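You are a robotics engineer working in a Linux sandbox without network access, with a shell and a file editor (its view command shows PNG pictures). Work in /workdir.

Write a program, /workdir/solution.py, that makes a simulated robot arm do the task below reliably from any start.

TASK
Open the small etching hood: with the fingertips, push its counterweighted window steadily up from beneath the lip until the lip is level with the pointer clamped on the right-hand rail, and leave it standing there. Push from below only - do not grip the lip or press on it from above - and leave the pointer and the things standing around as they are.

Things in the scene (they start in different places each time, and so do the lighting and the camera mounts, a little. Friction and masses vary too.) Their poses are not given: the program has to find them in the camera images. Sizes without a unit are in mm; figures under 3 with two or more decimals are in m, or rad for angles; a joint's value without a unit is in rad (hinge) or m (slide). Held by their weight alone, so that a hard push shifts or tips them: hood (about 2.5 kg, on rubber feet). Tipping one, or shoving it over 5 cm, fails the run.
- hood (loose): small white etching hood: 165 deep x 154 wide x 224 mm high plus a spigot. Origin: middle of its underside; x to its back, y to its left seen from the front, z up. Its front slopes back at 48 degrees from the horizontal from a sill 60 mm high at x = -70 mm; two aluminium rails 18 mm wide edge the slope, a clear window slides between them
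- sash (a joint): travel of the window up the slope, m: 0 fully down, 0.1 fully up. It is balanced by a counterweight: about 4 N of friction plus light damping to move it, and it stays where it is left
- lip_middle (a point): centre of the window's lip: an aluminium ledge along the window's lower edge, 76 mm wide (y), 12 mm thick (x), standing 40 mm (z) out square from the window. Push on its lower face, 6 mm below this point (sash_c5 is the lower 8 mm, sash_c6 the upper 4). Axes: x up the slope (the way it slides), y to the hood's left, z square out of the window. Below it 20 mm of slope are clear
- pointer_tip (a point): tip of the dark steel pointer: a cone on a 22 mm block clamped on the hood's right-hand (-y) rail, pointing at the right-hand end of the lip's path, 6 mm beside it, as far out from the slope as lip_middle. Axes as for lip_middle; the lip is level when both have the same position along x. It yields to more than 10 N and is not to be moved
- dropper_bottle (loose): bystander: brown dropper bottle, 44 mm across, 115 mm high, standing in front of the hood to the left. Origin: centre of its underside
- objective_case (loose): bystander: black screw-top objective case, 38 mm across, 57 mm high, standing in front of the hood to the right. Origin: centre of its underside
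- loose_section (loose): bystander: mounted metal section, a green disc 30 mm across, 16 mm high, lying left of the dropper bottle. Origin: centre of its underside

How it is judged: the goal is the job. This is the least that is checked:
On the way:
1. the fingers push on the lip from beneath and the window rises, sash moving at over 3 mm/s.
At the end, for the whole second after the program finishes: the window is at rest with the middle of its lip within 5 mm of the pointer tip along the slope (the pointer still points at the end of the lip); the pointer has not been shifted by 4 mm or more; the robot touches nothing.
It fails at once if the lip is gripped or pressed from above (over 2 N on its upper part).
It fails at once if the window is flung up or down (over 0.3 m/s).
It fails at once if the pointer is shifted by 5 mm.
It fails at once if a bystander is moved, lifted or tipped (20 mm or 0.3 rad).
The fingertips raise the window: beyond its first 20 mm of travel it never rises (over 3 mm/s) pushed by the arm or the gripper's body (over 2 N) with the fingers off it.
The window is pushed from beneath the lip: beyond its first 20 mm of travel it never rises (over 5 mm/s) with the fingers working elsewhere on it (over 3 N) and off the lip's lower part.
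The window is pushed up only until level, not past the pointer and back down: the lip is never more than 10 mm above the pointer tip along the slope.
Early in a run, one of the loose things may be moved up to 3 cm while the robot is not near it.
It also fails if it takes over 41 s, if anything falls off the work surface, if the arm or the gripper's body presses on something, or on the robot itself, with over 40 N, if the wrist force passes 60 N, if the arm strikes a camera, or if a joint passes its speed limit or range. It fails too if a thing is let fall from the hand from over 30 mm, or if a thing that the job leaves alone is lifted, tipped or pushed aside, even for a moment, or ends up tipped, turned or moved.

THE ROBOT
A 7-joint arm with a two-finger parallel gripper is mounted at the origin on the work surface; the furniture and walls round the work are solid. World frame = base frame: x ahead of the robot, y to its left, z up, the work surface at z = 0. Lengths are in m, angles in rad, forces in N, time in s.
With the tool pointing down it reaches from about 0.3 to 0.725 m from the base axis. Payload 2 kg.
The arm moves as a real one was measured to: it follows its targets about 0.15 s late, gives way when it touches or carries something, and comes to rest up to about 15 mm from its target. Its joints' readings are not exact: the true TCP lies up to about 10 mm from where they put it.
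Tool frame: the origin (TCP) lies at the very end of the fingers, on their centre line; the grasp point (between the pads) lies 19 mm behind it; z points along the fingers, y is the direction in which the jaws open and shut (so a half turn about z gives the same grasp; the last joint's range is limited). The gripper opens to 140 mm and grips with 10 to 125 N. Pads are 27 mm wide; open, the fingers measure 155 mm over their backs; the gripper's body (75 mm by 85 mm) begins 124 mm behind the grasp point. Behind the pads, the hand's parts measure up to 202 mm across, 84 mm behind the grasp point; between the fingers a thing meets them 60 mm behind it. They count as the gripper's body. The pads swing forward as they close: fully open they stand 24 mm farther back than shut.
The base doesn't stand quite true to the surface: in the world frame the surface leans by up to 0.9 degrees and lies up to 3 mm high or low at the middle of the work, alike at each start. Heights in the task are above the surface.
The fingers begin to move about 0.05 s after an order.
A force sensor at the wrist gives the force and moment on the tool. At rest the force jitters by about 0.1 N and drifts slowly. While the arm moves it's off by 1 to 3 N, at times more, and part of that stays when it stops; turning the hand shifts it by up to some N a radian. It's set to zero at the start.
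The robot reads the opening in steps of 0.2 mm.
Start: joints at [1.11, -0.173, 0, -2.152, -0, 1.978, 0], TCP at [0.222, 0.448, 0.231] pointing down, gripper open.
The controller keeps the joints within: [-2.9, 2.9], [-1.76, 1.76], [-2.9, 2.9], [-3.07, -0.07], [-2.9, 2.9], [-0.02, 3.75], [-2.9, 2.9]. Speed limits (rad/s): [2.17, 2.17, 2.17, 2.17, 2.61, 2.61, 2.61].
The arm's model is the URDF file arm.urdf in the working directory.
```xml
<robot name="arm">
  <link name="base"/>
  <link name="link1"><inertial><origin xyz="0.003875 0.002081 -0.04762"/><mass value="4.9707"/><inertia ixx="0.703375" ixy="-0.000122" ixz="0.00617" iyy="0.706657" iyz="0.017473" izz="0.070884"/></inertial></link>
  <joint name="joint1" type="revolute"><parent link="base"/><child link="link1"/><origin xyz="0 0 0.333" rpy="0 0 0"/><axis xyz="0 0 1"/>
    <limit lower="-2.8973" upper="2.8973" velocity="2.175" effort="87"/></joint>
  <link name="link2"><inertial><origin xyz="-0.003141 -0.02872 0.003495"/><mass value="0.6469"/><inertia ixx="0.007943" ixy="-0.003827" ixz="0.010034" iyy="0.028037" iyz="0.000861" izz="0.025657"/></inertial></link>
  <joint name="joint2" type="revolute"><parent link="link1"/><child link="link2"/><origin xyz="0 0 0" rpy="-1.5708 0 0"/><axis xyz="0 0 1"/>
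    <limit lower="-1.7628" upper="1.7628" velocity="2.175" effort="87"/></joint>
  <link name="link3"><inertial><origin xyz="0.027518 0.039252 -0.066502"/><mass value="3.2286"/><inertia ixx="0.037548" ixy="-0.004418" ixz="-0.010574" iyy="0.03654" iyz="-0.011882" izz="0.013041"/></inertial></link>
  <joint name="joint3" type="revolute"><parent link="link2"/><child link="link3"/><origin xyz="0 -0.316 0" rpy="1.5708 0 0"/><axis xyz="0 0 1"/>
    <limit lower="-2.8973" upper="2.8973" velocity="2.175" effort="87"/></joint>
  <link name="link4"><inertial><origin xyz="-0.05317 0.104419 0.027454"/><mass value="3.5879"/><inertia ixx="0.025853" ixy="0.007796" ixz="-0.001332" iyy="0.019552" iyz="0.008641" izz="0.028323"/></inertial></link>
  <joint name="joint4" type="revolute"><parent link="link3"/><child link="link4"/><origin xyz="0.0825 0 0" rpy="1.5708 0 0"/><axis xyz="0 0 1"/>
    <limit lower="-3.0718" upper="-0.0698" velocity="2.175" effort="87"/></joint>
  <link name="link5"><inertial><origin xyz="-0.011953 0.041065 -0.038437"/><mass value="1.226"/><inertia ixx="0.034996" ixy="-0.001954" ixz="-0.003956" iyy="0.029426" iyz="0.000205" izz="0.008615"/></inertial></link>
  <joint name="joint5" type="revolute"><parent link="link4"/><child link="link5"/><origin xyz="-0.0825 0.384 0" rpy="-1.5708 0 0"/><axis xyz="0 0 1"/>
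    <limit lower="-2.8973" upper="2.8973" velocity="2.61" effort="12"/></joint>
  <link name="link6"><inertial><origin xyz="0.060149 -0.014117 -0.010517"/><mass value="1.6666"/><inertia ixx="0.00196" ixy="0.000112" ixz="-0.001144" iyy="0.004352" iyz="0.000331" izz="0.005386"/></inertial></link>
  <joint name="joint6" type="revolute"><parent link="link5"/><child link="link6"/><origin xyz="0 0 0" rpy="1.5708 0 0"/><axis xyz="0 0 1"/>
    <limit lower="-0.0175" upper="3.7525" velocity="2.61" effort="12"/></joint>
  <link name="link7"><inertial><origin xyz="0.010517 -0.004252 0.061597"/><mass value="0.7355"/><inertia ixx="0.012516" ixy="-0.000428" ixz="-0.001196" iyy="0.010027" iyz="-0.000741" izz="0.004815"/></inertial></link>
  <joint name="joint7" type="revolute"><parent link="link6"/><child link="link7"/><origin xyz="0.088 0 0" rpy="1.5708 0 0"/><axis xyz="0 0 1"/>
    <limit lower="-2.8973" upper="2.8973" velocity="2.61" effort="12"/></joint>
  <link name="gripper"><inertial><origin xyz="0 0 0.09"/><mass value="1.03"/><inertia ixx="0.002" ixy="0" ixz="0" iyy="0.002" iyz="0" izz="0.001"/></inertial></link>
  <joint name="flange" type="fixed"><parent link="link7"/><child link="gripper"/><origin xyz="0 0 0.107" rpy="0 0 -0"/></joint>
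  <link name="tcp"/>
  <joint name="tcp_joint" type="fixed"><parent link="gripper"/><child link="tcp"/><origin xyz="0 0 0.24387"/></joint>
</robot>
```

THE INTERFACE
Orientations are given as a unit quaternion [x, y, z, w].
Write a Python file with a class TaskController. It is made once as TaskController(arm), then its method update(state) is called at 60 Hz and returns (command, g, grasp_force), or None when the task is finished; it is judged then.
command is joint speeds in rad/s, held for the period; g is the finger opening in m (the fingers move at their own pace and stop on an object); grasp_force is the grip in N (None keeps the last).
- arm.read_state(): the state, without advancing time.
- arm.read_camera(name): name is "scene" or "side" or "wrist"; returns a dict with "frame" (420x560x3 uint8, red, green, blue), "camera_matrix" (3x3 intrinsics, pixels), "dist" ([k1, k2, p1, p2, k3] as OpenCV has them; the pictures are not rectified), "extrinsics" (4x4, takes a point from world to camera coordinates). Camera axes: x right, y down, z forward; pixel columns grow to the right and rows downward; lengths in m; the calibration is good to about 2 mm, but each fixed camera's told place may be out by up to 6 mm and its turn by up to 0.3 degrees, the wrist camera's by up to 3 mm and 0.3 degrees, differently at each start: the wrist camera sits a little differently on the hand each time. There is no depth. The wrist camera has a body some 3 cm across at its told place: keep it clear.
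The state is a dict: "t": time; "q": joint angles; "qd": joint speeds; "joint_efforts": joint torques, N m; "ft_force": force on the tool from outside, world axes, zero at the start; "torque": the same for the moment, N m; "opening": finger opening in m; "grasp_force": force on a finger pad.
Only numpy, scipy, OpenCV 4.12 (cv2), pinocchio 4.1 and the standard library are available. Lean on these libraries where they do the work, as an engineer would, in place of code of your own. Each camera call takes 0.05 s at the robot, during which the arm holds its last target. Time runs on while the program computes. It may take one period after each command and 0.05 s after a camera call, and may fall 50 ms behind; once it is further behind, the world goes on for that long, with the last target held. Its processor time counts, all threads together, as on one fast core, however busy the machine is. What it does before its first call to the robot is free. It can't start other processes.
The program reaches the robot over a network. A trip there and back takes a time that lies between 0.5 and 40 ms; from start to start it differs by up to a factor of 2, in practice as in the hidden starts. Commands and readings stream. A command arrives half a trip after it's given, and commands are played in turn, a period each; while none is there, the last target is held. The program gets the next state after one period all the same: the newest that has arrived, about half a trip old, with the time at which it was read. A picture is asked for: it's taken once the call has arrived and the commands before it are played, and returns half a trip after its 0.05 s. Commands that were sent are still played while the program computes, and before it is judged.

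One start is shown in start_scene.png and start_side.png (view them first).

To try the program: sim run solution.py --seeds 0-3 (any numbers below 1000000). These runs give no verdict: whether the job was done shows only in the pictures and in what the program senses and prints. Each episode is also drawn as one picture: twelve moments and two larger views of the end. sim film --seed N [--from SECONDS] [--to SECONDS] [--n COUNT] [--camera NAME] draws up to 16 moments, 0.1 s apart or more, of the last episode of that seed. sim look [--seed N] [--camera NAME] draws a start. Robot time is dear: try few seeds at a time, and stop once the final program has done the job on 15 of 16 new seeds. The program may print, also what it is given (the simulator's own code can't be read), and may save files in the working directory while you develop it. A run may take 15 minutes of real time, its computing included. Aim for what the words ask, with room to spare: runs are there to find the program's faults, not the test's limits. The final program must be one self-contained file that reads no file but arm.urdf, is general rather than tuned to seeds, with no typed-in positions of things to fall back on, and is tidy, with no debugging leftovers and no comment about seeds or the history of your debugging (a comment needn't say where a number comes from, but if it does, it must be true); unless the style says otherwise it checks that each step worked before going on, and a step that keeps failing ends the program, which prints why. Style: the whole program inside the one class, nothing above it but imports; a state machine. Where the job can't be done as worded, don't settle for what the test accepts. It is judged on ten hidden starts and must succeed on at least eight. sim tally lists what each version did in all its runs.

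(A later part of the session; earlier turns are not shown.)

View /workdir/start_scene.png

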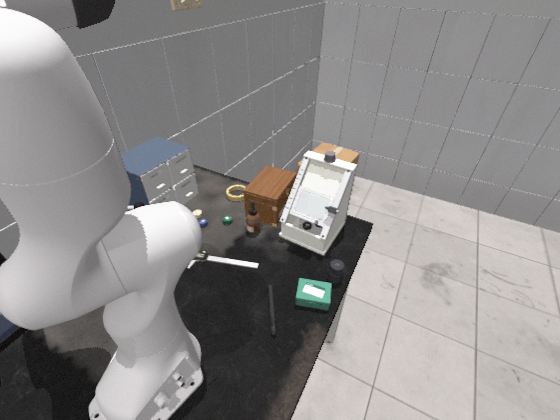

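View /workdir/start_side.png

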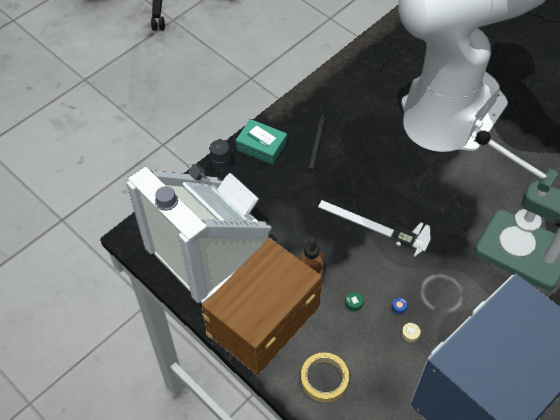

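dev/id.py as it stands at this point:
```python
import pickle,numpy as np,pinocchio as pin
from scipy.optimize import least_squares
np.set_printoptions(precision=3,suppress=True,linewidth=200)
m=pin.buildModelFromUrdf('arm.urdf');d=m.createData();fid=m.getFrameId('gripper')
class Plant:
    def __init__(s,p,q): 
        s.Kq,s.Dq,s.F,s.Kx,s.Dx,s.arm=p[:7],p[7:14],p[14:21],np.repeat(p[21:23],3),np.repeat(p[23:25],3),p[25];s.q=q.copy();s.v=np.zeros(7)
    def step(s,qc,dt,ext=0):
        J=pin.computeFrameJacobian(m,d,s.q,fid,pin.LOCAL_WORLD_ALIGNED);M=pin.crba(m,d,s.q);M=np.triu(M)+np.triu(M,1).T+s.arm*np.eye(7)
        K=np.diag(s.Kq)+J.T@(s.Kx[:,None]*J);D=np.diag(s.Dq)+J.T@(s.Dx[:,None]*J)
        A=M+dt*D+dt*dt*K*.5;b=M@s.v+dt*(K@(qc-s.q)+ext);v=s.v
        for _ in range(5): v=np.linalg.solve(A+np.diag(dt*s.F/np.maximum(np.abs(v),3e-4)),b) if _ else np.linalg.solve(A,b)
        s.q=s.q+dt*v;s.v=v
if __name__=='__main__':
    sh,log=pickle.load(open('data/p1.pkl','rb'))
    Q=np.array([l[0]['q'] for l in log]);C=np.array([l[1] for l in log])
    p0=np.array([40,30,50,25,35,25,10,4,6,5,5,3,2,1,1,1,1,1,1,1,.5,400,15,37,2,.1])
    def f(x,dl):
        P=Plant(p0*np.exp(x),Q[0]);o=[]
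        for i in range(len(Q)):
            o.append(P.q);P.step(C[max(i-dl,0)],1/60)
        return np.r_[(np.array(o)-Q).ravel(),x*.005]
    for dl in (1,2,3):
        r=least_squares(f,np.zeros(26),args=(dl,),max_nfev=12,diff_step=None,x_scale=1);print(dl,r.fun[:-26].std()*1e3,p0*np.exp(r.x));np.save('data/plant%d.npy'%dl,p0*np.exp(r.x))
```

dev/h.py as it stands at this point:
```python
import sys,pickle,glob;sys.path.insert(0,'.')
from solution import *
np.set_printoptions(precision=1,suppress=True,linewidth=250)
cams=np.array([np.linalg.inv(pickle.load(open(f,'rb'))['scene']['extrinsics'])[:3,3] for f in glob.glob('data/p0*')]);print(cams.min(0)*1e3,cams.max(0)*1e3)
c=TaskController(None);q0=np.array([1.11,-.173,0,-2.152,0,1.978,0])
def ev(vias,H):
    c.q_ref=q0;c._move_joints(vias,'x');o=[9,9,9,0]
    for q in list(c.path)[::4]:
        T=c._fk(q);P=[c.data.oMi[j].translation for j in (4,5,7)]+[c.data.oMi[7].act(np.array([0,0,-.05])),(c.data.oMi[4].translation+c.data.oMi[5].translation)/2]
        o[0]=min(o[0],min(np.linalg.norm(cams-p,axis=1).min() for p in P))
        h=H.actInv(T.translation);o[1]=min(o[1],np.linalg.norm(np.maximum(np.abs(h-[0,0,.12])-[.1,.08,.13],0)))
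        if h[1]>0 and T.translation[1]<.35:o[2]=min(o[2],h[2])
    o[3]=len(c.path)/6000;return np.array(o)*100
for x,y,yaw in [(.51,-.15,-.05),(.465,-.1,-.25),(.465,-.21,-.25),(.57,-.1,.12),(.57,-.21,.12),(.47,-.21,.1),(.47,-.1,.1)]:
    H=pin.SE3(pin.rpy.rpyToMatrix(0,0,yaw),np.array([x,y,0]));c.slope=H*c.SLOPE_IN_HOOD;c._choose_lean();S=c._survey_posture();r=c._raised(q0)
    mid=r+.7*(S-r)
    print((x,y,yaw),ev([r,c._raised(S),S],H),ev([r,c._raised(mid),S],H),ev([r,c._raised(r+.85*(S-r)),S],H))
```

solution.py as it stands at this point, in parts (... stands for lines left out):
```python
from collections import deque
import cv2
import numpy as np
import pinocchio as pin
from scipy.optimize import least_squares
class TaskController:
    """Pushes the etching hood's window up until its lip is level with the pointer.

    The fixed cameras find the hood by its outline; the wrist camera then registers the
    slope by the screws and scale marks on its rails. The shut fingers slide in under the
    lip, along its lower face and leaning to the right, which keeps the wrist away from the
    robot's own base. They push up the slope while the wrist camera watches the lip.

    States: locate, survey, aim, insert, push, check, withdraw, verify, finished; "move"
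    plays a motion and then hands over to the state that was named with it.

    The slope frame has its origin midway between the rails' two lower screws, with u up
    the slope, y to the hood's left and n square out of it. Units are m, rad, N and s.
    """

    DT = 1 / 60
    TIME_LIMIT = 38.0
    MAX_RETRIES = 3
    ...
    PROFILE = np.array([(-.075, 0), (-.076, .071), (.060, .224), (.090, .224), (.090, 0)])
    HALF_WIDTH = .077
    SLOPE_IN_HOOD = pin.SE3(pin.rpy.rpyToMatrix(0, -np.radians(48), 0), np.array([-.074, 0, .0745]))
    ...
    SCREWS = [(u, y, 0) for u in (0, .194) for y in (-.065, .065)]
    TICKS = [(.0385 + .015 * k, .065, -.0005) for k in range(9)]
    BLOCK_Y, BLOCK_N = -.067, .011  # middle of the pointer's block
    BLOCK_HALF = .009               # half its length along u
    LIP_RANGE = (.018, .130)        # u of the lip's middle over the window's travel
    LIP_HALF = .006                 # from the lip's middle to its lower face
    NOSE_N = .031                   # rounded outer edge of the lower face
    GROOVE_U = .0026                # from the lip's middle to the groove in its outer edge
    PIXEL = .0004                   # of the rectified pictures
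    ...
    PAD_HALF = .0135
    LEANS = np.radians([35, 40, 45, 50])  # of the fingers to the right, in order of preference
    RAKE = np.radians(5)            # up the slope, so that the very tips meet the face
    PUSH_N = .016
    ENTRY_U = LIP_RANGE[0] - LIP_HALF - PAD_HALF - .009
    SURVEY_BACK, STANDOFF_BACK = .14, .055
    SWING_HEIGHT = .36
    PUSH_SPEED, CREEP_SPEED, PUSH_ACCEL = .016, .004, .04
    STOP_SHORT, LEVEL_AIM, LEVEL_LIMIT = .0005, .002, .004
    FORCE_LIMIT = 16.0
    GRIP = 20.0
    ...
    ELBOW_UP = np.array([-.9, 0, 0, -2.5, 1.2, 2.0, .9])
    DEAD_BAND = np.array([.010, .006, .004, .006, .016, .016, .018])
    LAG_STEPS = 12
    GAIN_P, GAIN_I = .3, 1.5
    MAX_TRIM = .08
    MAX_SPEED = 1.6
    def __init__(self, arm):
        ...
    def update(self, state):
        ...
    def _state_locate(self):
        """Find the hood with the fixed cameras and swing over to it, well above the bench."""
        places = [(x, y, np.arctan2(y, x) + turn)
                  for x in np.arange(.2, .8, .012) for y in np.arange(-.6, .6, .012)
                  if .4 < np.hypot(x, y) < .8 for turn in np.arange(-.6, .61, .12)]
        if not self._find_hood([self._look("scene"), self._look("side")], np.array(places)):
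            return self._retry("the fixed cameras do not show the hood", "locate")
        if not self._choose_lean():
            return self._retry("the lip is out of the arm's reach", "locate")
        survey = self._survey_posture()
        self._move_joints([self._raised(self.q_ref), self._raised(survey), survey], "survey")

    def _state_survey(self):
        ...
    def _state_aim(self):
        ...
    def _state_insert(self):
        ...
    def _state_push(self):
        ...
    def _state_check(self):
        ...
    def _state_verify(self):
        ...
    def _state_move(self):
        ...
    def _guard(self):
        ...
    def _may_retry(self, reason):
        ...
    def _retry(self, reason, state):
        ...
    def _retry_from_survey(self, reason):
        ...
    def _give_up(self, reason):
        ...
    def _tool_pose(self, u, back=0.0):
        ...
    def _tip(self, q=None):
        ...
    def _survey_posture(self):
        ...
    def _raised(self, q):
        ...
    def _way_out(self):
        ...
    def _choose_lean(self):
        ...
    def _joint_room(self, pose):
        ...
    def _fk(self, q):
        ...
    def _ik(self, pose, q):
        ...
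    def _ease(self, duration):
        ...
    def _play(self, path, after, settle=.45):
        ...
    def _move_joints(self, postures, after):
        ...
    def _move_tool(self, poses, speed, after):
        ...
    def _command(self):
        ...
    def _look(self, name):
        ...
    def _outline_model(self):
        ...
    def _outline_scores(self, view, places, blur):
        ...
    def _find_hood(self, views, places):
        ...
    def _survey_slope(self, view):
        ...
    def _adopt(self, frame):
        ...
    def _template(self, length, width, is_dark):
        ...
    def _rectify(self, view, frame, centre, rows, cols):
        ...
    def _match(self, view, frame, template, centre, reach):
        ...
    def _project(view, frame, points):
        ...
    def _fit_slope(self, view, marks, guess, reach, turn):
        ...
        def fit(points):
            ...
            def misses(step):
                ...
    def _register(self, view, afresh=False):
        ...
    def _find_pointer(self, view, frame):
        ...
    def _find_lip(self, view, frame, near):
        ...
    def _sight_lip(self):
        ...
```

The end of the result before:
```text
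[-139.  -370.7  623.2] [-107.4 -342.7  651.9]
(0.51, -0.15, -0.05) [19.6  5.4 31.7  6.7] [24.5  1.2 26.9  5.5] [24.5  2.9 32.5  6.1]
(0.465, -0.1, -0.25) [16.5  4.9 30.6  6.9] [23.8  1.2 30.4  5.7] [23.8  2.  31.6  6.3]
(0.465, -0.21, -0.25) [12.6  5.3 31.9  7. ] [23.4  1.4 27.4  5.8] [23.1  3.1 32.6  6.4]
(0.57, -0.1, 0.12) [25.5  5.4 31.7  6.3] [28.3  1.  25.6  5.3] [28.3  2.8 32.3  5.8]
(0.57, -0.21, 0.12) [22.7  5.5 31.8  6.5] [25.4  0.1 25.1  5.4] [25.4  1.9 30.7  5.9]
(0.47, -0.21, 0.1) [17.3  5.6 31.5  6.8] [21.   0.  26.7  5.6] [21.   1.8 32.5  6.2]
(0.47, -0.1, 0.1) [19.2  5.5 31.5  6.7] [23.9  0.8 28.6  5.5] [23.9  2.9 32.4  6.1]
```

```bash
cd /workdir; python3 - <<'E'
t=open('dev/h.py').read()
t=t.replace("np.linalg.norm(np.maximum(np.abs(h-[0,0,.12])-[.1,.08,.13],0))","np.linalg.norm(PTS-h,axis=1).min()")
t=t.replace("def ev","PTS=np.array([c.SLOPE_IN_HOOD.act(np.array([u,y,n])) for u in np.linspace(0,.2,21) for y in np.linspace(-.085,.085,18) for n in (0,.035*(u<.13))]+[[x,y,.25] for x in (.06,.09) for y in np.linspace(-.08,.08,9)])\ndef ev")
t=t.replace("ev([r,c._raised(mid),S],H)","ev([r,c._raised(r+.9*(S-r)),S],H)")
open('dev/h.py','w').write(t)
E
python3 dev/h.py
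```

```text
[-139.  -370.7  623.2] [-107.4 -342.7  651.9]
(0.51, -0.15, -0.05) [19.6  9.6 31.7  6.7] [24.5  9.6 32.2  6.3] [24.5  9.6 32.5  6.1]
(0.465, -0.1, -0.25) [16.5  7.4 30.6  6.9] [23.6  7.4 31.2  6.5] [23.8  7.4 31.6  6.3]
(0.465, -0.21, -0.25) [12.6  9.6 31.9  7. ] [20.4  9.6 32.3  6.6] [23.1  9.6 32.6  6.4]
(0.57, -0.1, 0.12) [25.5  9.6 31.7  6.3] [28.3  9.6 32.2  6. ] [28.3  9.6 32.3  5.8]
(0.57, -0.21, 0.12) [22.7  9.6 31.8  6.5] [25.4  9.6 32.4  6.1] [25.4  9.6 30.7  5.9]
(0.47, -0.21, 0.1) [17.3  9.6 31.5  6.8] [21.   9.6 32.2  6.4] [21.   9.6 32.5  6.2]
(0.47, -0.1, 0.1) [19.2  9.6 31.5  6.7] [23.9  9.6 32.1  6.3] [23.9  9.6 32.4  6.1]
```

```bash
cd /workdir; python3 - <<'E'
import re
s=open('solution.py').read()
def rep(a,b):
    global s
    assert s.count(a)==1,a
    s=s.replace(a,b)
rep('''        survey = self._survey_posture()
        self._move_joints([self._raised(self.q_ref), self._raised(survey), survey], "survey")
''','''        start, survey = self._raised(self.q_ref), self._survey_posture()
        self._move_joints([start, self._raised(start + .85 * (survey - start)), survey], "survey")
''')
s=re.sub(r"        self\.(score|good|depth) = .*\n","",s)
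rep("check, withdraw, verify","check, verify")
open('solution.py','w').write(s)
E
cat solution.py
```

```text
from collections import deque

import cv2
import numpy as np
import pinocchio as pin
from scipy.optimize import least_squares


class TaskController:
    """Pushes the etching hood's window up until its lip is level with the pointer.

    The fixed cameras find the hood by its outline; the wrist camera then registers the
    slope by the screws and scale marks on its rails. The shut fingers slide in under the
    lip, along its lower face and leaning to the right, which keeps the wrist away from the
    robot's own base. They push up the slope while the wrist camera watches the lip.

    States: locate, survey, aim, insert, push, check, verify, finished; "move"
    plays a motion and then hands over to the state that was named with it.

    The slope frame has its origin midway between the rails' two lower screws, with u up
    the slope, y to the hood's left and n square out of it. Units are m, rad, N and s.
    """

    DT = 1 / 60
    TIME_LIMIT = 38.0
    MAX_RETRIES = 3

    # The hood's shape: side profile (x, z) and slope frame, both in the hood's own frame.
    PROFILE = np.array([(-.075, 0), (-.076, .071), (.060, .224), (.090, .224), (.090, 0)])
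    HALF_WIDTH = .077
    SLOPE_IN_HOOD = pin.SE3(pin.rpy.rpyToMatrix(0, -np.radians(48), 0), np.array([-.074, 0, .0745]))

    # Its features in the slope frame.
    SCREWS = [(u, y, 0) for u in (0, .194) for y in (-.065, .065)]
    TICKS = [(.0385 + .015 * k, .065, -.0005) for k in range(9)]
    BLOCK_Y, BLOCK_N = -.067, .011  # middle of the pointer's block
    BLOCK_HALF = .009               # half its length along u
    LIP_RANGE = (.018, .130)        # u of the lip's middle over the window's travel
    LIP_HALF = .006                 # from the lip's middle to its lower face
    NOSE_N = .031                   # rounded outer edge of the lower face
    GROOVE_U = .0026                # from the lip's middle to the groove in its outer edge
    PIXEL = .0004                   # of the rectified pictures

    # The push.
    PAD_HALF = .0135
    LEANS = np.radians([35, 40, 45, 50])  # of the fingers to the right, in order of preference
    RAKE = np.radians(5)            # up the slope, so that the very tips meet the face
    PUSH_N = .016
    ENTRY_U = LIP_RANGE[0] - LIP_HALF - PAD_HALF - .009
    SURVEY_BACK, STANDOFF_BACK = .14, .055
    SWING_HEIGHT = .36
    PUSH_SPEED, CREEP_SPEED, PUSH_ACCEL = .016, .004, .04
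    STOP_SHORT, LEVEL_AIM, LEVEL_LIMIT = .0005, .002, .004
    FORCE_LIMIT = 16.0
    GRIP = 20.0

    # The arm.
    ELBOW_UP = np.array([-.9, 0, 0, -2.5, 1.2, 2.0, .9])
    DEAD_BAND = np.array([.010, .006, .004, .006, .016, .016, .018])
    LAG_STEPS = 12
    GAIN_P, GAIN_I = .3, 1.5
    MAX_TRIM = .08
    MAX_SPEED = 1.6

    def __init__(self, arm):
        self.arm = arm
        self.model = pin.buildModelFromUrdf("arm.urdf")
        self.data = self.model.createData()
        self.tcp_id = self.model.getFrameId("tcp")
        self.outline = self._outline_model()
        self.screw_template = self._template(.012, .012, lambda u, y: np.hypot(u, y) < .0032)
        self.tick_templates = [
            self._template(.007, .014, lambda u, y: (abs(u) < .0006) & (abs(y) < half))
            for half in (.0055, .003)]

        self.state = "locate"
        self.retries = {}
        self.now = None             # newest robot state
        self.slope = None           # slope frame, in the world as the joint readings have it
        self.lean = None
        self.pointer_u = self.lip_u = None
        self.force_zero = None      # set while the fingers are near the hood

        self.q_ref = self.q_sent = self.history = None
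        self.servo = False
        self.slack, self.trim, self.error = np.zeros((3, 7))
        self.path, self.after = deque(), None

        self.tip_u = self.speed = 0.0  # of the stroke
        self.tip_to_lip = None      # along u, while the fingertips bear on the lip
        self.next_look = 0.0

    def update(self, state):
        self.now = state
        if self.q_ref is None:
            self.q_ref, self.q_sent = np.array(state["q"]), np.array(state["q"])
            self.history = deque([self.q_ref] * self.LAG_STEPS, self.LAG_STEPS)
        self._guard()
        if self.state == "finished":
            return None
        getattr(self, "_state_" + self.state)()
        return self._command(), 0.0, self.GRIP

    # ---------------------------------------------------------------- states

    def _state_locate(self):
        """Find the hood with the fixed cameras and swing over to it, well above the bench."""
        places = [(x, y, np.arctan2(y, x) + turn)
                  for x in np.arange(.2, .8, .012) for y in np.arange(-.6, .6, .012)
                  if .4 < np.hypot(x, y) < .8 for turn in np.arange(-.6, .61, .12)]
        if not self._find_hood([self._look("scene"), self._look("side")], np.array(places)):
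            return self._retry("the fixed cameras do not show the hood", "locate")
        if not self._choose_lean():
            return self._retry("the lip is out of the arm's reach", "locate")
        start, survey = self._raised(self.q_ref), self._survey_posture()
        self._move_joints([start, self._raised(start + .85 * (survey - start)), survey], "survey")

    def _state_survey(self):
        """Register the slope from a distance, then go to the stand-off below the lip."""
        self.pointer_u = None
        if not self._survey_slope(self._look("wrist")) or not self._choose_lean():
            return self._retry_from_survey("the wrist camera cannot place the hood within reach")
        self._move_tool([self._tool_pose(self.ENTRY_U, self.STANDOFF_BACK)], .07, "aim")

    def _state_aim(self):
        """Register the slope from close by, read the pointer and slide the fingers in."""
        view = self._look("wrist")
        if not self._adopt(self._register(view)):
            return self._retry_from_survey("the rails' marks are not seen from the stand-off")
        self.pointer_u = self._find_pointer(view, self.slope)
        if self.pointer_u is None:
            return self._retry_from_survey("the pointer is not seen")
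        standoff = self._tool_pose(self.ENTRY_U, self.STANDOFF_BACK)
        self.force_zero = np.array(self.now["ft_force"])
        self._move_tool([standoff, self._tool_pose(self.ENTRY_U)], .04, "insert")

    def _state_insert(self):
        """Make sure that the fingertips stand below the lip's lower face."""
        seen = self._adopt(self._register(self._look("wrist")))
        if not seen or np.abs(self._tip() - (self.ENTRY_U, 0, self.PUSH_N)).max() > .007:
            return self._retry_from_survey("the fingertips did not arrive beneath the lip")
        # Until the camera has measured it, tip_to_lip errs on the side of stopping short.
        self.tip_to_lip = self.PAD_HALF + self.LIP_HALF + .004
        self.tip_u = self._tip(self.q_ref)[0]
        self.speed = self.next_look = 0.0
        self.state = "push"

    def _state_push(self):
        """One even stroke up the slope, easing off as the lip comes level."""
        coasting_to = self._tip()[0] + self.speed * self.LAG_STEPS * self.DT
        left = self.pointer_u - self.STOP_SHORT - self.tip_to_lip - max(self.tip_u, coasting_to)
        if left <= 0:
            return self._play([], "check")
        if left < .013 and self.now["t"] > self.next_look:
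            self.next_look = self.now["t"] + .5 if self._sight_lip() is None else np.inf
        wanted = np.clip(1.2 * left, self.CREEP_SPEED, self.PUSH_SPEED)
        self.speed = min(wanted, self.speed + self.PUSH_ACCEL * self.DT)
        self.tip_u += self.speed * self.DT
        self.q_ref = self._ik(self._tool_pose(self.tip_u), self.q_ref)

    def _state_check(self):
        """Measure the lip at rest: push on if it is short, otherwise let go of it."""
        self.lip_u = self._sight_lip()
        if self.lip_u is None:
            self._retry("the lip is not seen on the fingertips", "check")
        elif self.pointer_u - self.lip_u <= self.LEVEL_AIM:
            self._move_tool(self._way_out(), .04, "verify")
        elif self._may_retry("the lip is short of the pointer"):
            self.speed, self.state = 0.0, "push"

    def _state_verify(self):
        """With the fingers clear, see that the lip stands level and the pointer is unmoved."""
        self.force_zero = None
        view = self._look("wrist")
        frame = self._register(view)
        if frame is None:
            return self._retry("the rails' marks are not seen after the push", "verify")
        lip_u, pointer_u = self._find_lip(view, frame, self.lip_u), self._find_pointer(view, frame)
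        if lip_u is None or pointer_u is None:
            return self._retry("the lip or the pointer is not seen after the push", "verify")
        gap = lip_u - pointer_u
        if abs(pointer_u - self.pointer_u) > .003:
            self._give_up("the pointer has shifted")
        elif gap > self.LEVEL_LIMIT:
            self._give_up("the lip is above the pointer and may not be pressed down")
        elif gap < -self.LEVEL_LIMIT:
            self._retry_from_survey("the lip did not stay level")
        else:
            print(f"Done: the lip stands {1000 * gap:+.1f} mm from the pointer along the slope")
            self.state = "finished"

    def _state_move(self):
        if self.path:
            self.q_ref = self.path.popleft()
        else:
            self.state = self.after

    # ---------------------------------------------------------------- failures

    def _guard(self):
        if self.after == "finished":
            return
        if self.now["t"] > self.TIME_LIMIT:
            self._give_up("out of time")
        elif self.force_zero is not None:
            force = np.linalg.norm(self.now["ft_force"] - self.force_zero)
            if force > self.FORCE_LIMIT:
                self._retry_from_survey("the fingers are blocked")

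    def _may_retry(self, reason):
        self.retries[reason] = self.retries.get(reason, 0) + 1
        if self.retries[reason] > self.MAX_RETRIES:
            self._give_up(reason)
            return False
        print(f"{self.now['t']:.1f} s: {reason}; trying again")
        return True

    def _retry(self, reason, state):
        if self._may_retry(reason):
            self._play([], state)

    def _retry_from_survey(self, reason):
        if self._may_retry(reason):
            way = self._way_out() + [self._fk(self._survey_posture())]
            self.force_zero = None
            self._move_tool(way, .07, "survey")

    def _give_up(self, reason):
        print(f"Giving up: {reason}")
        self._move_tool(self._way_out(), .07, "finished")

    # ---------------------------------------------------------------- tool poses

    def _tool_pose(self, u, back=0.0):
        """Pushing pose with the tips at u, drawn back along the fingers; camera up-slope."""
        turn = pin.rpy.rpyToMatrix(self.lean, 0, 0) @ pin.rpy.rpyToMatrix(0, np.pi - self.RAKE, 0)
        along = np.array([0, np.sin(self.lean), -np.cos(self.lean)])
        return self.slope * pin.SE3(turn, np.array([u, 0, self.PUSH_N]) - back * along)

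    def _tip(self, q=None):
        """The fingertips in the slope frame."""
        return self.slope.actInv(self._fk(self.now["q"] if q is None else q).translation)

    def _survey_posture(self):
        return self._ik(self._tool_pose(self.LIP_RANGE[0], self.SURVEY_BACK), self.ELBOW_UP)

    def _raised(self, q):
        pose = self._fk(q)
        pose.translation[2] = max(pose.translation[2], self.SWING_HEIGHT)
        return self._ik(pose, q)

    def _way_out(self):
        """Poses that take the fingers down off the lip and then out from under it."""
        if self.force_zero is None:
            return []
        below = self._tip() - (.012, 0, 0)
        out = self._tool_pose(below[0], self.STANDOFF_BACK)
        return [pin.SE3(out.rotation, self.slope.act(below)), out]

    def _choose_lean(self):
        """Take the least lean that keeps the joints well inside their ranges, else the best."""
        rooms = []
        for self.lean in self.LEANS:
            poses = [self._tool_pose(u, back) for u in (self.ENTRY_U, self.LIP_RANGE[1])
                     for back in (0, self.STANDOFF_BACK)]
            poses.append(self._tool_pose(self.LIP_RANGE[0], self.SURVEY_BACK))
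            rooms.append(min(.2, *map(self._joint_room, poses)))
        self.lean = self.LEANS[np.argmax(rooms)]
        return max(rooms) > .08

    def _joint_room(self, pose):
        """The least distance of a joint from its limits at the pose; 0 if it is out of reach."""
        q = self._ik(pose, self.ELBOW_UP)
        room = np.minimum(q - self.model.lowerPositionLimit, self.model.upperPositionLimit - q)
        return room.min() if self._fk(q).isApprox(pose, 1e-3) else 0.0

    # ---------------------------------------------------------------- motion

    def _fk(self, q):
        pin.framesForwardKinematics(self.model, self.data, np.asarray(q))
        return self.data.oMf[self.tcp_id].copy()

    def _ik(self, pose, q):
        """Damped Newton steps from q, with joint 3 held still."""
        for _ in range(60):
            miss = pin.log6(self._fk(q).actInv(pose)).vector
            if np.abs(miss).max() < 1e-6:
                break
            jac = pin.computeFrameJacobian(self.model, self.data, q, self.tcp_id, pin.LOCAL)
            jac[:, 2] = 0
            step = jac.T @ np.linalg.solve(jac @ jac.T + 1e-5 * np.eye(6), miss)
            q = q + step / max(1, np.abs(step).max() / .3)
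        return q

    def _ease(self, duration):
        """Minimum-jerk progress from 0 to 1; its top speed is 1.875 times the mean."""
        x = np.linspace(0, 1, int(duration / self.DT) + 1)[1:]
        return x ** 3 * (10 - 15 * x + 6 * x ** 2)

    def _play(self, path, after, settle=.45):
        """Run through the postures, one a period, and let the arm settle on the last."""
        last = path[-1] if path else self.q_ref
        self.path = deque(path + [last] * int(settle / self.DT))
        self.state, self.after = "move", after

    def _move_joints(self, postures, after):
        path, start = [], self.q_ref
        for end in postures:
            duration = max(1.2, 1.875 * np.abs(end - start).max() / 1.2)
            path += [start + s * (end - start) for s in self._ease(duration)]
            start = end
        self.servo = False
        self._play(path, after)

    def _move_tool(self, poses, speed, after):
        path, q = [], self.q_ref
        for end in poses:
            start = self._fk(q)
            twist = pin.log6(start.actInv(end))
            length = max(np.linalg.norm(twist.linear), .25 * np.linalg.norm(twist.angular))
            for s in self._ease(.4 + length / speed):
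                q = self._ik(pin.SE3.Interpolate(start, end, s), q)
                path.append(q)
        self.servo = True
        self._play(path, after)

    def _command(self):
        """Joint speeds that follow q_ref; near the hood, with the joints' friction made up for."""
        rate = (self.q_ref - self.history[-1]) / self.DT
        self.history.append(self.q_ref)
        if self.servo:
            self.error += .3 * (self.history[0] - self.now["q"] - self.error)
            self.trim = np.clip(self.trim + self.GAIN_I * self.error * self.DT,
                                -self.MAX_TRIM, self.MAX_TRIM)
            share = np.minimum(np.abs(rate) * self.DT / .002, .2)
            self.slack += share * (np.sign(rate) * self.DEAD_BAND - self.slack)
        target = self.q_ref + self.slack + self.trim + self.GAIN_P * self.error
        command = np.clip((target - self.q_sent) / self.DT, -self.MAX_SPEED, self.MAX_SPEED)
        self.q_sent = self.q_sent + command * self.DT
        return command

    # ---------------------------------------------------------------- finding the hood

    def _look(self, name):
        """An undistorted grey picture and its 3x4 projection from the world."""
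        shot = self.arm.read_camera(name)
        matrix = np.array(shot["camera_matrix"])
        grey = cv2.cvtColor(shot["frame"], cv2.COLOR_RGB2GRAY).astype(np.float32)
        return cv2.undistort(grey, matrix, np.array(shot["dist"])), matrix @ shot["extrinsics"][:3]

    def _outline_model(self):
        """Points on the hood's edges, with each edge's direction and its two faces' normals."""
        corners = [np.array([x, 0, z]) for x, z in self.PROFILE]
        side = np.array([0, 1., 0])
        spans = list(zip(corners, corners[1:] + corners[:1]))
        normals = [np.cross(b - a, side) for a, b in spans]
        edges = []
        for k, (a, b) in enumerate(spans):
            half = self.HALF_WIDTH * side
            edges += [(a - half, a + half, normals[k], normals[k - 1]),
                      (a + half, b + half, normals[k], side),
                      (a - half, b - half, normals[k], -side)]
        rows = [(a + s * (b - a), b - a, first, second) for a, b, first, second in edges
                for s in np.linspace(.15, .85, 1 + int(np.linalg.norm(b - a) / .04))]
        return np.array(rows, np.float32).transpose(1, 2, 0)

    def _outline_scores(self, view, places, blur):
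        """How well the picture's edges run along the outline of a hood at each (x, y, yaw)."""
        grey, projection = view
        smooth = cv2.GaussianBlur(np.log(grey + 30), (0, 0), .8)
        gradient = cv2.Sobel(smooth, -1, 1, 0) + 1j * cv2.Sobel(smooth, -1, 0, 1)
        field = -gradient ** 2 / (np.abs(gradient) ** 2 + .06)      # edge direction, angle doubled
        middle = projection @ [*places[:, :2].mean(0), 0, 1]
        sigma = blur * np.linalg.norm(np.cross(projection[0, :3], projection[2, :3])) / abs(middle[2])
        field = sigma * cv2.GaussianBlur(np.dstack([field.real, field.imag]), (0, 0), sigma)
        field = np.pad(field[..., 0] + 1j * field[..., 1], 1)

        frames = np.tile(np.eye(4, dtype=np.float32), (len(places), 1, 1))
        frames[:, 0, 0] = frames[:, 1, 1] = np.cos(places[:, 2])
        frames[:, 1, 0], frames[:, 0, 1] = np.sin(places[:, 2]), -np.sin(places[:, 2])
        frames[:, :2, 3] = places[:, :2]
        points, directions, first, second = self.outline
        maps = projection.astype(np.float32) @ frames
        start, change = maps[..., :3] @ points + maps[..., 3:], maps[..., :3] @ directions
        pixel = (start[:, 0] + 1j * start[:, 1]) / start[:, 2]
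        tangent = change[:, 0] + 1j * change[:, 1] - pixel * change[:, 2]
        sight = -np.linalg.solve(maps[..., :3], maps[..., 3:]) - points
        visible = ((sight * first).sum(1) > 0) | ((sight * second).sum(1) > 0)
        rows = np.clip(pixel.imag + 1.5, 0, field.shape[0] - 1).astype(int)
        cols = np.clip(pixel.real + 1.5, 0, field.shape[1] - 1).astype(int)
        agreement = (field[rows, cols] * tangent.conj() / tangent).real
        return (agreement * visible).sum(1) / visible.sum(1)

    def _find_hood(self, views, places):
        """Set the slope frame from the best of the places, refined on a finer grid."""
        best = places[np.argmax(sum(self._outline_scores(v, places, .004) for v in views))]
        places = best + np.mgrid[-4:5, -4:5, -5:6].reshape(3, -1).T * (.003, .003, .025)
        scores = np.mean([self._outline_scores(v, places, .0025) for v in views], axis=0)
        if scores.max() < .2:
            return False
        x, y, yaw = places[np.argmax(scores)]
        self.slope = pin.SE3(pin.rpy.rpyToMatrix(0, 0, yaw), np.array([x, y, 0])) * self.SLOPE_IN_HOOD
        return True

    def _survey_slope(self, view):
        """Search for the hood round where it last stood, and register its slope afresh."""
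        hood = self.slope * self.SLOPE_IN_HOOD.inverse()
        last = (*hood.translation[:2], pin.rpy.matrixToRpy(hood.rotation)[2])
        places = last + np.mgrid[-9:10, -9:10, -5:6].reshape(3, -1).T * (.006, .006, .06)
        return self._find_hood([view], places) and self._adopt(self._register(view, afresh=True))

    def _adopt(self, frame):
        if frame is not None:
            self.slope = frame
        return frame is not None

    # ---------------------------------------------------------------- reading the slope

    def _template(self, length, width, is_dark):
        """A bright patch with a dark shape on it, as _rectify would show it."""
        rows, cols = round(length / 2 / self.PIXEL), round(width / 2 / self.PIXEL)
        u, y = np.mgrid[-rows:rows + 1, -cols:cols + 1] * self.PIXEL
        return cv2.GaussianBlur(np.float32(~is_dark(u, y)), (0, 0), 1.5)

    def _rectify(self, view, frame, centre, rows, cols):
        """The picture laid on the plane through centre (u, y, n) parallel to the slope.

        Rows run up u and columns along y, that many to either side of the centre.
        """
        grey, projection = view
        u, y, n = centre
        plane = np.array([[0, self.PIXEL, u - rows * self.PIXEL],
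                          [self.PIXEL, 0, y - cols * self.PIXEL], [0, 0, n], [0, 0, 1]])
        return cv2.warpPerspective(grey, projection @ frame.homogeneous @ plane,
                                   (2 * cols + 1, 2 * rows + 1),
                                   flags=cv2.INTER_LINEAR | cv2.WARP_INVERSE_MAP)

    def _match(self, view, frame, template, centre, reach):
        """The pixel at which the template is seen within reach of the centre, or None."""
        reach = round(reach / self.PIXEL)
        patch = self._rectify(view, frame, centre, *(reach + np.array(template.shape) // 2))
        _, score, _, (col, row) = cv2.minMaxLoc(cv2.matchTemplate(patch, template, cv2.TM_CCOEFF_NORMED))
        shift = np.array([row, col]) - reach
        pixel = self._project(view, frame, [centre + np.append(shift * self.PIXEL, 0)])[0]
        to_border = min(*pixel, *(view[0].shape[::-1] - pixel))
        return pixel if score > .6 and np.abs(shift).max() < reach and to_border > 10 else None

    @staticmethod
    def _project(view, frame, points):
        return cv2.perspectiveTransform(np.array([points]), view[1] @ frame.homogeneous)[0]

    def _fit_slope(self, view, marks, guess, reach, turn):
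        """Fit the slope frame to the (point, template) marks seen within reach of the guess.

        The frame is expected to differ from self.slope by about the angle turn. Marks that
        disagree are dropped one by one. Returns the frame and the points that were kept.
        """
        pixels = {point: self._match(view, guess, template, point, reach) for point, template in marks}
        kept = [point for point, pixel in pixels.items() if pixel is not None]
        leeway = np.repeat([.01, turn], 3)

        def fit(points):
            seen = np.array([pixels[point] for point in points])

            def misses(step):
                return self._project(view, self.slope * pin.exp6(step * leeway), points) - seen

            result = least_squares(lambda x: np.append(misses(x) / .5, x), np.zeros(6), method="lm")
            worst = np.linalg.norm(misses(result.x), axis=1).max()
            return result.cost, worst, self.slope * pin.exp6(result.x * leeway), points

        choices = [kept]
        while choices[0]:
            _, worst, frame, kept = min(map(fit, choices), key=lambda result: result[0])
            if worst < 1.8:
                return frame, kept
            choices = [kept[:k] + kept[k + 1:] for k in range(len(kept))]
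        return guess, []

    def _register(self, view, afresh=False):
        """The slope frame as this picture shows it, or None: screws first, then all marks.

        Close by, some screws are hidden, so the frame's turn is held near the known one.
        """
        turn, least_screws = (.05, 3) if afresh else (.004, 1)
        screws = [(point, self.screw_template) for point in self.SCREWS]
        ticks = [(point, self.tick_templates[k % 2]) for k, point in enumerate(self.TICKS)]
        frame, _ = self._fit_slope(view, screws, self.slope, .012, turn)
        frame, kept = self._fit_slope(view, screws + ticks, frame, .004, turn)
        if len(kept) < 7 or sum(point in self.SCREWS for point in kept) < least_screws:
            return None
        return frame

    def _find_pointer(self, view, frame):
        """u of the pointer, midway between the edges of its dark block on the rail, or None.

        Once it has been found it is looked for only there, since the hand may hide the rail.
        """
        u, reach = (np.mean(self.LIP_RANGE), .056) if self.pointer_u is None else (self.pointer_u, .005)
        half, reach = round(self.BLOCK_HALF / self.PIXEL), round(reach / self.PIXEL)
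        rows = reach + half + 10
        patch = self._rectify(view, frame, (u, self.BLOCK_Y, self.BLOCK_N), rows, 10)
        profile = np.log(patch.mean(1) + 20)
        middle = max(range(rows - reach, rows + reach + 1), key=lambda k: (
            min(profile[k - half - 6], profile[k + half + 6]) - profile[k - half:k + half].mean()))
        edges = []
        for side in (-1, 1):
            near = middle + side * half + np.arange(-7, 8)
            rise = side * (profile[near + 2] - profile[near - 2])
            if rise.max() < .12:
                return None
            edges.append(np.average(near, weights=np.maximum(rise - rise.max() / 2, 0)))
        return u + (np.mean(edges) - rows) * self.PIXEL

    def _find_lip(self, view, frame, near):
        """u of the lip's middle within 6 mm of near, from the groove along its edge, or None."""
        rows, side = 21, 6
        profile = np.median(self._rectify(view, frame, (near + self.GROOVE_U, 0, self.NOSE_N), rows, 75), 1)
        depth = np.minimum(profile[:-2 * side], profile[2 * side:]) - profile[side:-side]
        if depth.max() < 6:
            return None
        return near + (np.argmax(depth) + side - rows) * self.PIXEL

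    def _sight_lip(self):
        """u of the lip's middle, from its bright edge against the black fingers, or None."""
        view = self._look("wrist")
        frame = self._register(view)
        if frame is None:
            return None
        u, y, n = frame.actInv(self._fk(self.now["q"]).translation)
        centre = (u + self.PAD_HALF, y - (self.NOSE_N - n) * np.tan(self.lean), self.NOSE_N)
        rows = 24
        profile = self._rectify(view, frame, centre, rows, 6).mean(1)
        dark = np.median(profile[:5])
        edge = np.argmax(profile > 2 * dark + 25)
        if not 5 <= edge < len(profile) - 5:
            return None
        rise = np.maximum.accumulate(profile[edge - 4:edge + 5])
        edge += np.interp((dark + rise[-1]) / 2, rise, np.arange(-4, 5))
        lip_u = centre[0] + (edge - rows) * self.PIXEL + self.LIP_HALF
        if abs(lip_u - centre[0] - self.LIP_HALF) > .007:
            return None
        pointer_u = self._find_pointer(view, frame)
        if pointer_u is None or abs(pointer_u - self.pointer_u) > .004:
            return None
        self.pointer_u, self.tip_to_lip = pointer_u, lip_u - self._tip()[0]
        return lip_u
```

```bash
cd /workdir; python3 - <<'E'
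s=open('solution.py').read()
def rep(a,b):
    global s
    assert s.count(a)==1,a
    s=s.replace(a,b)
rep("    STOP_SHORT, LEVEL_AIM, LEVEL_LIMIT = .0005, .002, .004","    LEVEL_AIM, LEVEL_LIMIT = .002, .004")
rep(" - self.STOP_SHORT","")
rep('''    States: locate, survey, aim, insert, push, check, verify, finished; "move"
    plays a motion and then hands over to the state that was named with it.''','''    States: locate, survey, aim, insert, push, check, verify, finished. Between them "move"
    plays a motion and then hands over to the state that was named with it.''')
rep("    ELBOW_UP = np.array([-.9, 0, 0, -2.5, 1.2, 2.0, .9])","    ELBOW_UP = np.array([-.9, 0, 0, -2.5, 1.2, 2.0, .9])  # picks the inverse kinematics' branch")
rep(".016, .016, .018])\n",".016, .016, .018])  # of the joints' friction\n")
rep("    LAG_STEPS = 12\n","    LAG_STEPS = 12                  # periods by which the readings trail the targets\n")
rep("    PUSH_N = .016\n","    PUSH_N = .016                   # about midway across the lower face\n")
rep("PAD_HALF - .009\n","PAD_HALF - .009  # clear of the lip at its lowest\n")
rep("    SWING_HEIGHT = .36\n","    SWING_HEIGHT = .36              # of the fingertips on the way to the hood\n")
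rep('''        """u of the lip's middle, from its bright edge against the black fingers, or None."""
''','''        """u of the lip's middle, from its bright edge against the black fingers, or None.

        The pointer is read from the same picture, and the stroke's end is corrected by both.
        """
''')
rep('''        profile = np.median(self._rectify(view, frame, (near + self.GROOVE_U, 0, self.NOSE_N), rows, 75), 1)
''','''        patch = self._rectify(view, frame, (near + self.GROOVE_U, 0, self.NOSE_N), rows, 75)
        profile = np.median(patch, axis=1)
''')
rep('''        _, score, _, (col, row) = cv2.minMaxLoc(cv2.matchTemplate(patch, template, cv2.TM_CCOEFF_NORMED))
''','''        scores = cv2.matchTemplate(patch, template, cv2.TM_CCOEFF_NORMED)
        _, score, _, (col, row) = cv2.minMaxLoc(scores)
''')
rep('''        u, reach = (np.mean(self.LIP_RANGE), .056) if self.pointer_u is None else (self.pointer_u, .005)
''','''        u, reach = self.pointer_u, .005
        if u is None:
            u, reach = np.mean(self.LIP_RANGE), np.ptp(self.LIP_RANGE) / 2
''')
rep("    def _guard(self):\n",'    def _guard(self):\n        """Watch the clock and the wrist force, unless the arm is already on its way out."""\n')
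rep("    def _raised(self, q):\n",'    def _raised(self, q):\n        """The posture with the tool lifted straight up to the swing height."""\n')
rep("    def _move_tool(self, poses, speed, after):\n",'    def _move_tool(self, poses, speed, after):\n        """Straight from pose to pose, pausing at each."""\n')
open('solution.py','w').write(s)
E
python3 dev/t2.py | grep -v ^Done | cut -c1-140 | tail -8; cat solution.py dev/wrap.py > dev/logged.py; sim run dev/logged.py --seeds 5-7
```

```text
seed 5: ran (23.07 s, 0.78 s of it while the program computed)
  peaks (forces smoothed over 0.04 s; joint_speed as a share of its limit): {'wrist_N': 6.05, 'joint_speed': 0.55}
  printed:
      t 16.0 push lip 65.8 ptr 84.6 tip_to_lip 22.0
      t 18.6 check lip 84.2 ptr 84.7 tip_to_lip 22.1
    Done: the lip stands -0.6 mm from the pointer along the slope
      hood [ 0.512 -0.182  0.006] [-0.009  0.    -0.087] lean 35
seed 6: ran (23.27 s, 0.71 s of it while the program computed)
  peaks (forces smoothed over 0.04 s; joint_speed as a share of its limit): {'wrist_N': 5.88, 'joint_speed': 0.55}
  printed:
      t 16.0 push lip 67.3 ptr 89.0 tip_to_lip 19.0
      t 18.8 check lip 88.9 ptr 89.2 tip_to_lip 19.1
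    Done: the lip stands -0.1 mm from the pointer along the slope
      hood [ 0.512 -0.111  0.006] [-0.01  -0.002 -0.003] lean 35
seed 7: ran (21.9 s, 0.68 s of it while the program computed)
  peaks (forces smoothed over 0.04 s; joint_speed as a share of its limit): {'wrist_N': 5.65, 'joint_speed': 0.55}
  printed:
      t 14.7 push lip 38.1 ptr 62.7 tip_to_lip 18.5
      t 17.4 check lip 62.5 ptr 63.5 tip_to_lip 19.3
    Done: the lip stands -1.1 mm from the pointer along the slope
      hood [ 0.508 -0.162  0.006] [-0.012 -0.003 -0.205] lean 35
seed 5 drawn, picture: /workdir/pics/film_17_5.png
seed 6 drawn, picture: /workdir/pics/film_17_6.png
seed 7 drawn, picture: /workdir/pics/film_17_7.png
3 run
Traceback (most recent call last):
  File "/workdir/dev/t2.py", line 37, in <module>
    for p in (.045,.095,.125): sim(.53,-.16,.04,ptr=p,dl=dl,fr=fr)
                               ~~~^^^^^^^^^^^^^^^^^^^^^^^^^^^^^^^^
  File "/workdir/dev/t2.py", line 18, in sim
    r=c.update(dict(t=t,q=P.q,ft_force=np.zeros(3)))
  File "/workdir/solution.py", line 101, in update
    getattr(self, "_state_" + self.state)()
    ~~~~~~~~~~~~~~~~~~~~~~~~~~~~~~~~~~~~~^^
  File "/workdir/solution.py", line 121, in _state_survey
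    if not self._survey_slope(self._look("wrist")) or not self._choose_lean():
           ~~~~~~~~~~~~~~~~~~^^^^^^^^^^^^^^^^^^^^^
  File "/workdir/solution.py", line 413, in _survey_slope
    return self._find_hood([view], places) and self._adopt(self._register(view, afresh=True))
                                                           ~~~~~~~~~~~~~~^^^^^^^^^^^^^^^^^^^
TypeError: sim.<locals>.C._register() got an unexpected keyword argument 'afresh'
```

```bash
cd /workdir; cat > dev/i.py <<'E'
import pickle,numpy as np,cv2
np.set_printoptions(precision=0,suppress=True,linewidth=250);ims=[]
for r in (5,6,7):
    sh,log=pickle.load(open('data/run_%03d.pkl'%r,'rb'))
    P=[l for l in log if l['state']=='push'];t=np.array([l['st']['t'] for l in P]);u=np.array([l['tip'][0] for l in P]);k=8
    F=lambda L:np.array([l['R'].T@(l['st']['ft_force']-l['f0']) for l in L if l['f0'] is not None])
    print('speed',(u[k::k]-u[:-k:k])/(t[k::k]-t[:-k:k])*1e3);print('F_u',F(P)[::k,0]);print('n range',min(l['tip'][2] for l in P)*1e3,max(l['tip'][2] for l in P)*1e3)
    print('max force inserting',np.linalg.norm(F([l for l in log if l['state']=='move' and l['after']=='insert']),axis=1).max().round(1),'withdrawing',np.linalg.norm(F([l for l in log if l['after']=='verify'][40:]),axis=1).max().round(1))
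    g=lambda st:cv2.resize([s for s in sh if s['state']==st and s['name']=='wrist'][0]['shot']['frame'][150:260,230:400],None,fx=3,fy=3,interpolation=cv2.INTER_CUBIC)
    ims.append(np.hstack([g('insert'),g('check'),g('verify')]))
cv2.imwrite('pics/z.png',np.vstack(ims)[...,::-1])
E
python3 dev/i.py
cat > dev/t3.py <<'E'
import sys;sys.path[:0]=['.','dev']
from solution import *
from id import Plant
true=pin.SE3(pin.rpy.rpyToMatrix(0,0,-.1),np.array([.51,-.15,0]))*TaskController.SLOPE_IN_HOOD
for fault in ('none','nohood','noreg','noptr','nolip','blocked','blocked_entry'):
    W={'lip':.025}
    class C(TaskController):
        def _look(s,n):return None
        def _find_hood(s,v,p):
            if fault=='nohood':return False
            s.slope=true;return True
        def _register(s,v,afresh=0):return None if fault=='noreg' else true
        def _find_pointer(s,v,f):return None if fault=='noptr' else .08
        def _find_lip(s,*a):return W['lip']
        def _sight_lip(s):
            if fault=='nolip':return None
            s.tip_to_lip=W['lip']-s._tip()[0];return W['lip']
    c=C(None);q=np.array([1.11,-.173,0,-2.152,0,1.978,0]);P=Plant(np.load('data/plant3.npy'),q);qc=[q]*4;t=0;f=np.zeros(3);print('==',fault)
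    while (r:=c.update(dict(t=t,q=P.q,ft_force=f))) is not None:
        qc.append(qc[-1]+r[0]/60);tip=true.actInv(c._fk(P.q).translation);P.step(qc[-4],1/60);t+=1/60;near=tip[2]<.034 and abs(tip[1])<.04
        f=np.array([20.,0,0])*(near and (fault=='blocked' and tip[0]>.03 or fault=='blocked_entry'))
        if near:W['lip']=max(W['lip'],tip[0]+.0195)
    print('end',round(t,1),(tip*1e3).round(),round(W['lip']*1e3,1))
E
python3 dev/t3.py
```

View /workdir/pics/z.png

```text
speed [ 0.  4. 11. 15. 13. 10. 11. 13. 17. 21. 22. 17. 13. 14. 17.  1.  1.  1. 11. 23. 19. 10. 15. 21. 18. 13. 10. 10.  9.  7.  6.  5.  5.  5.  5.  5.]
F_u [ 0.  0.  0. -0. -0. -0. -0.  0. -0.  0.  0.  0.  0. -0.  0. -1. -2. -4. -5. -5. -5. -4. -4. -4. -4. -4. -4. -4. -4. -4. -4. -4. -4. -4. -4. -4. -4.]
n range 12.980736137287005 16.133728044784007
max force inserting 0.9 withdrawing 1.1
speed [ 1.  6. 17. 23. 16.  8.  6.  1.  6. 13. 20. 18. 15. 14. 16. 17. 16. 16. 16. 16. 16. 16. 16. 16. 17. 17. 17. 16. 16. 17. 12. 11. 15. 15. 10.  8.  7.  6.  6.  5.  4.  4.  4.  5.  5.]
F_u [-0. -0. -0. -0. -0. -0. -0. -3. -4. -5. -5. -4. -4. -4. -4. -4. -5. -4. -4. -4. -4. -4. -4. -5. -5. -5. -5. -5. -5. -5. -4. -4. -5. -4. -4. -4. -4. -4. -4. -4. -4. -4. -5. -5. -5. -5.]
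n range 13.333807752314135 16.80462216296112
max force inserting 0.8 withdrawing 0.9
speed [ 0.  7. 16. 20. 14.  8.  8. 10. 14. 19. 19.  1.  2.  9. 16. 17. 18. 16. 16. 18. 18. 18. 17. 18. 18. 17. 17. 17. 17. 17. 17. 17. 13. 12. 16. 18. 14. 10. 10.  8.  7.  6.  5.  4.  5.  5.  5.  5.]
F_u [ 0. -0. -0. -0.  0.  0.  0. -0. -0. -0. -0. -1. -3. -5. -4. -4. -4. -4. -4. -4. -4. -4. -4. -4. -4. -4. -4. -4. -4. -4. -4. -5. -4. -4. -5. -4. -5. -4. -4. -5. -4. -5. -4. -4. -5. -4. -4. -5. -4.]
n range 13.034496765586438 17.032810709401755
max force inserting 1.0 withdrawing 1.1
== none
Done: the lip stands +0.6 mm from the pointer along the slope
end 20.1 [ 49. -31.  62.] 80.6
== nohood
0.0 s: the fixed cameras do not show the hood; trying again
0.5 s: the fixed cameras do not show the hood; trying again
1.0 s: the fixed cameras do not show the hood; trying again
Giving up: the fixed cameras do not show the hood
end 1.9 [-66. 566. 307.] 25.0
== noreg
6.1 s: the wrist camera cannot place the hood within reach; trying again
7.0 s: the wrist camera cannot place the hood within reach; trying again
7.9 s: the wrist camera cannot place the hood within reach; trying again
Giving up: the wrist camera cannot place the hood within reach
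end 9.3 [ 18. -81. 130.] 25.0
== noptr
8.3 s: the pointer is not seen; trying again
12.6 s: the pointer is not seen; trying again
16.9 s: the pointer is not seen; trying again
Giving up: the pointer is not seen
end 21.7 [-11. -32.  60.] 25.0
== nolip
16.9 s: the lip is not seen on the fingertips; trying again
17.4 s: the lip is not seen on the fingertips; trying again
17.8 s: the lip is not seen on the fingertips; trying again
Giving up: the lip is not seen on the fingertips
end 20.5 [ 45. -31.  62.] 76.5
== blocked
13.9 s: the fingers are blocked; trying again
25.4 s: the fingers are blocked; trying again
37.0 s: the fingers are blocked; trying again
Giving up: out of time
end 38.5 [17. -6. 27.] 51.8
== blocked_entry
9.9 s: the fingers are blocked; trying again
17.4 s: the fingers are blocked; trying again
24.8 s: the fingers are blocked; trying again
Giving up: the fingers are blocked
end 34.2 [-21. -33.  61.] 25.0
```

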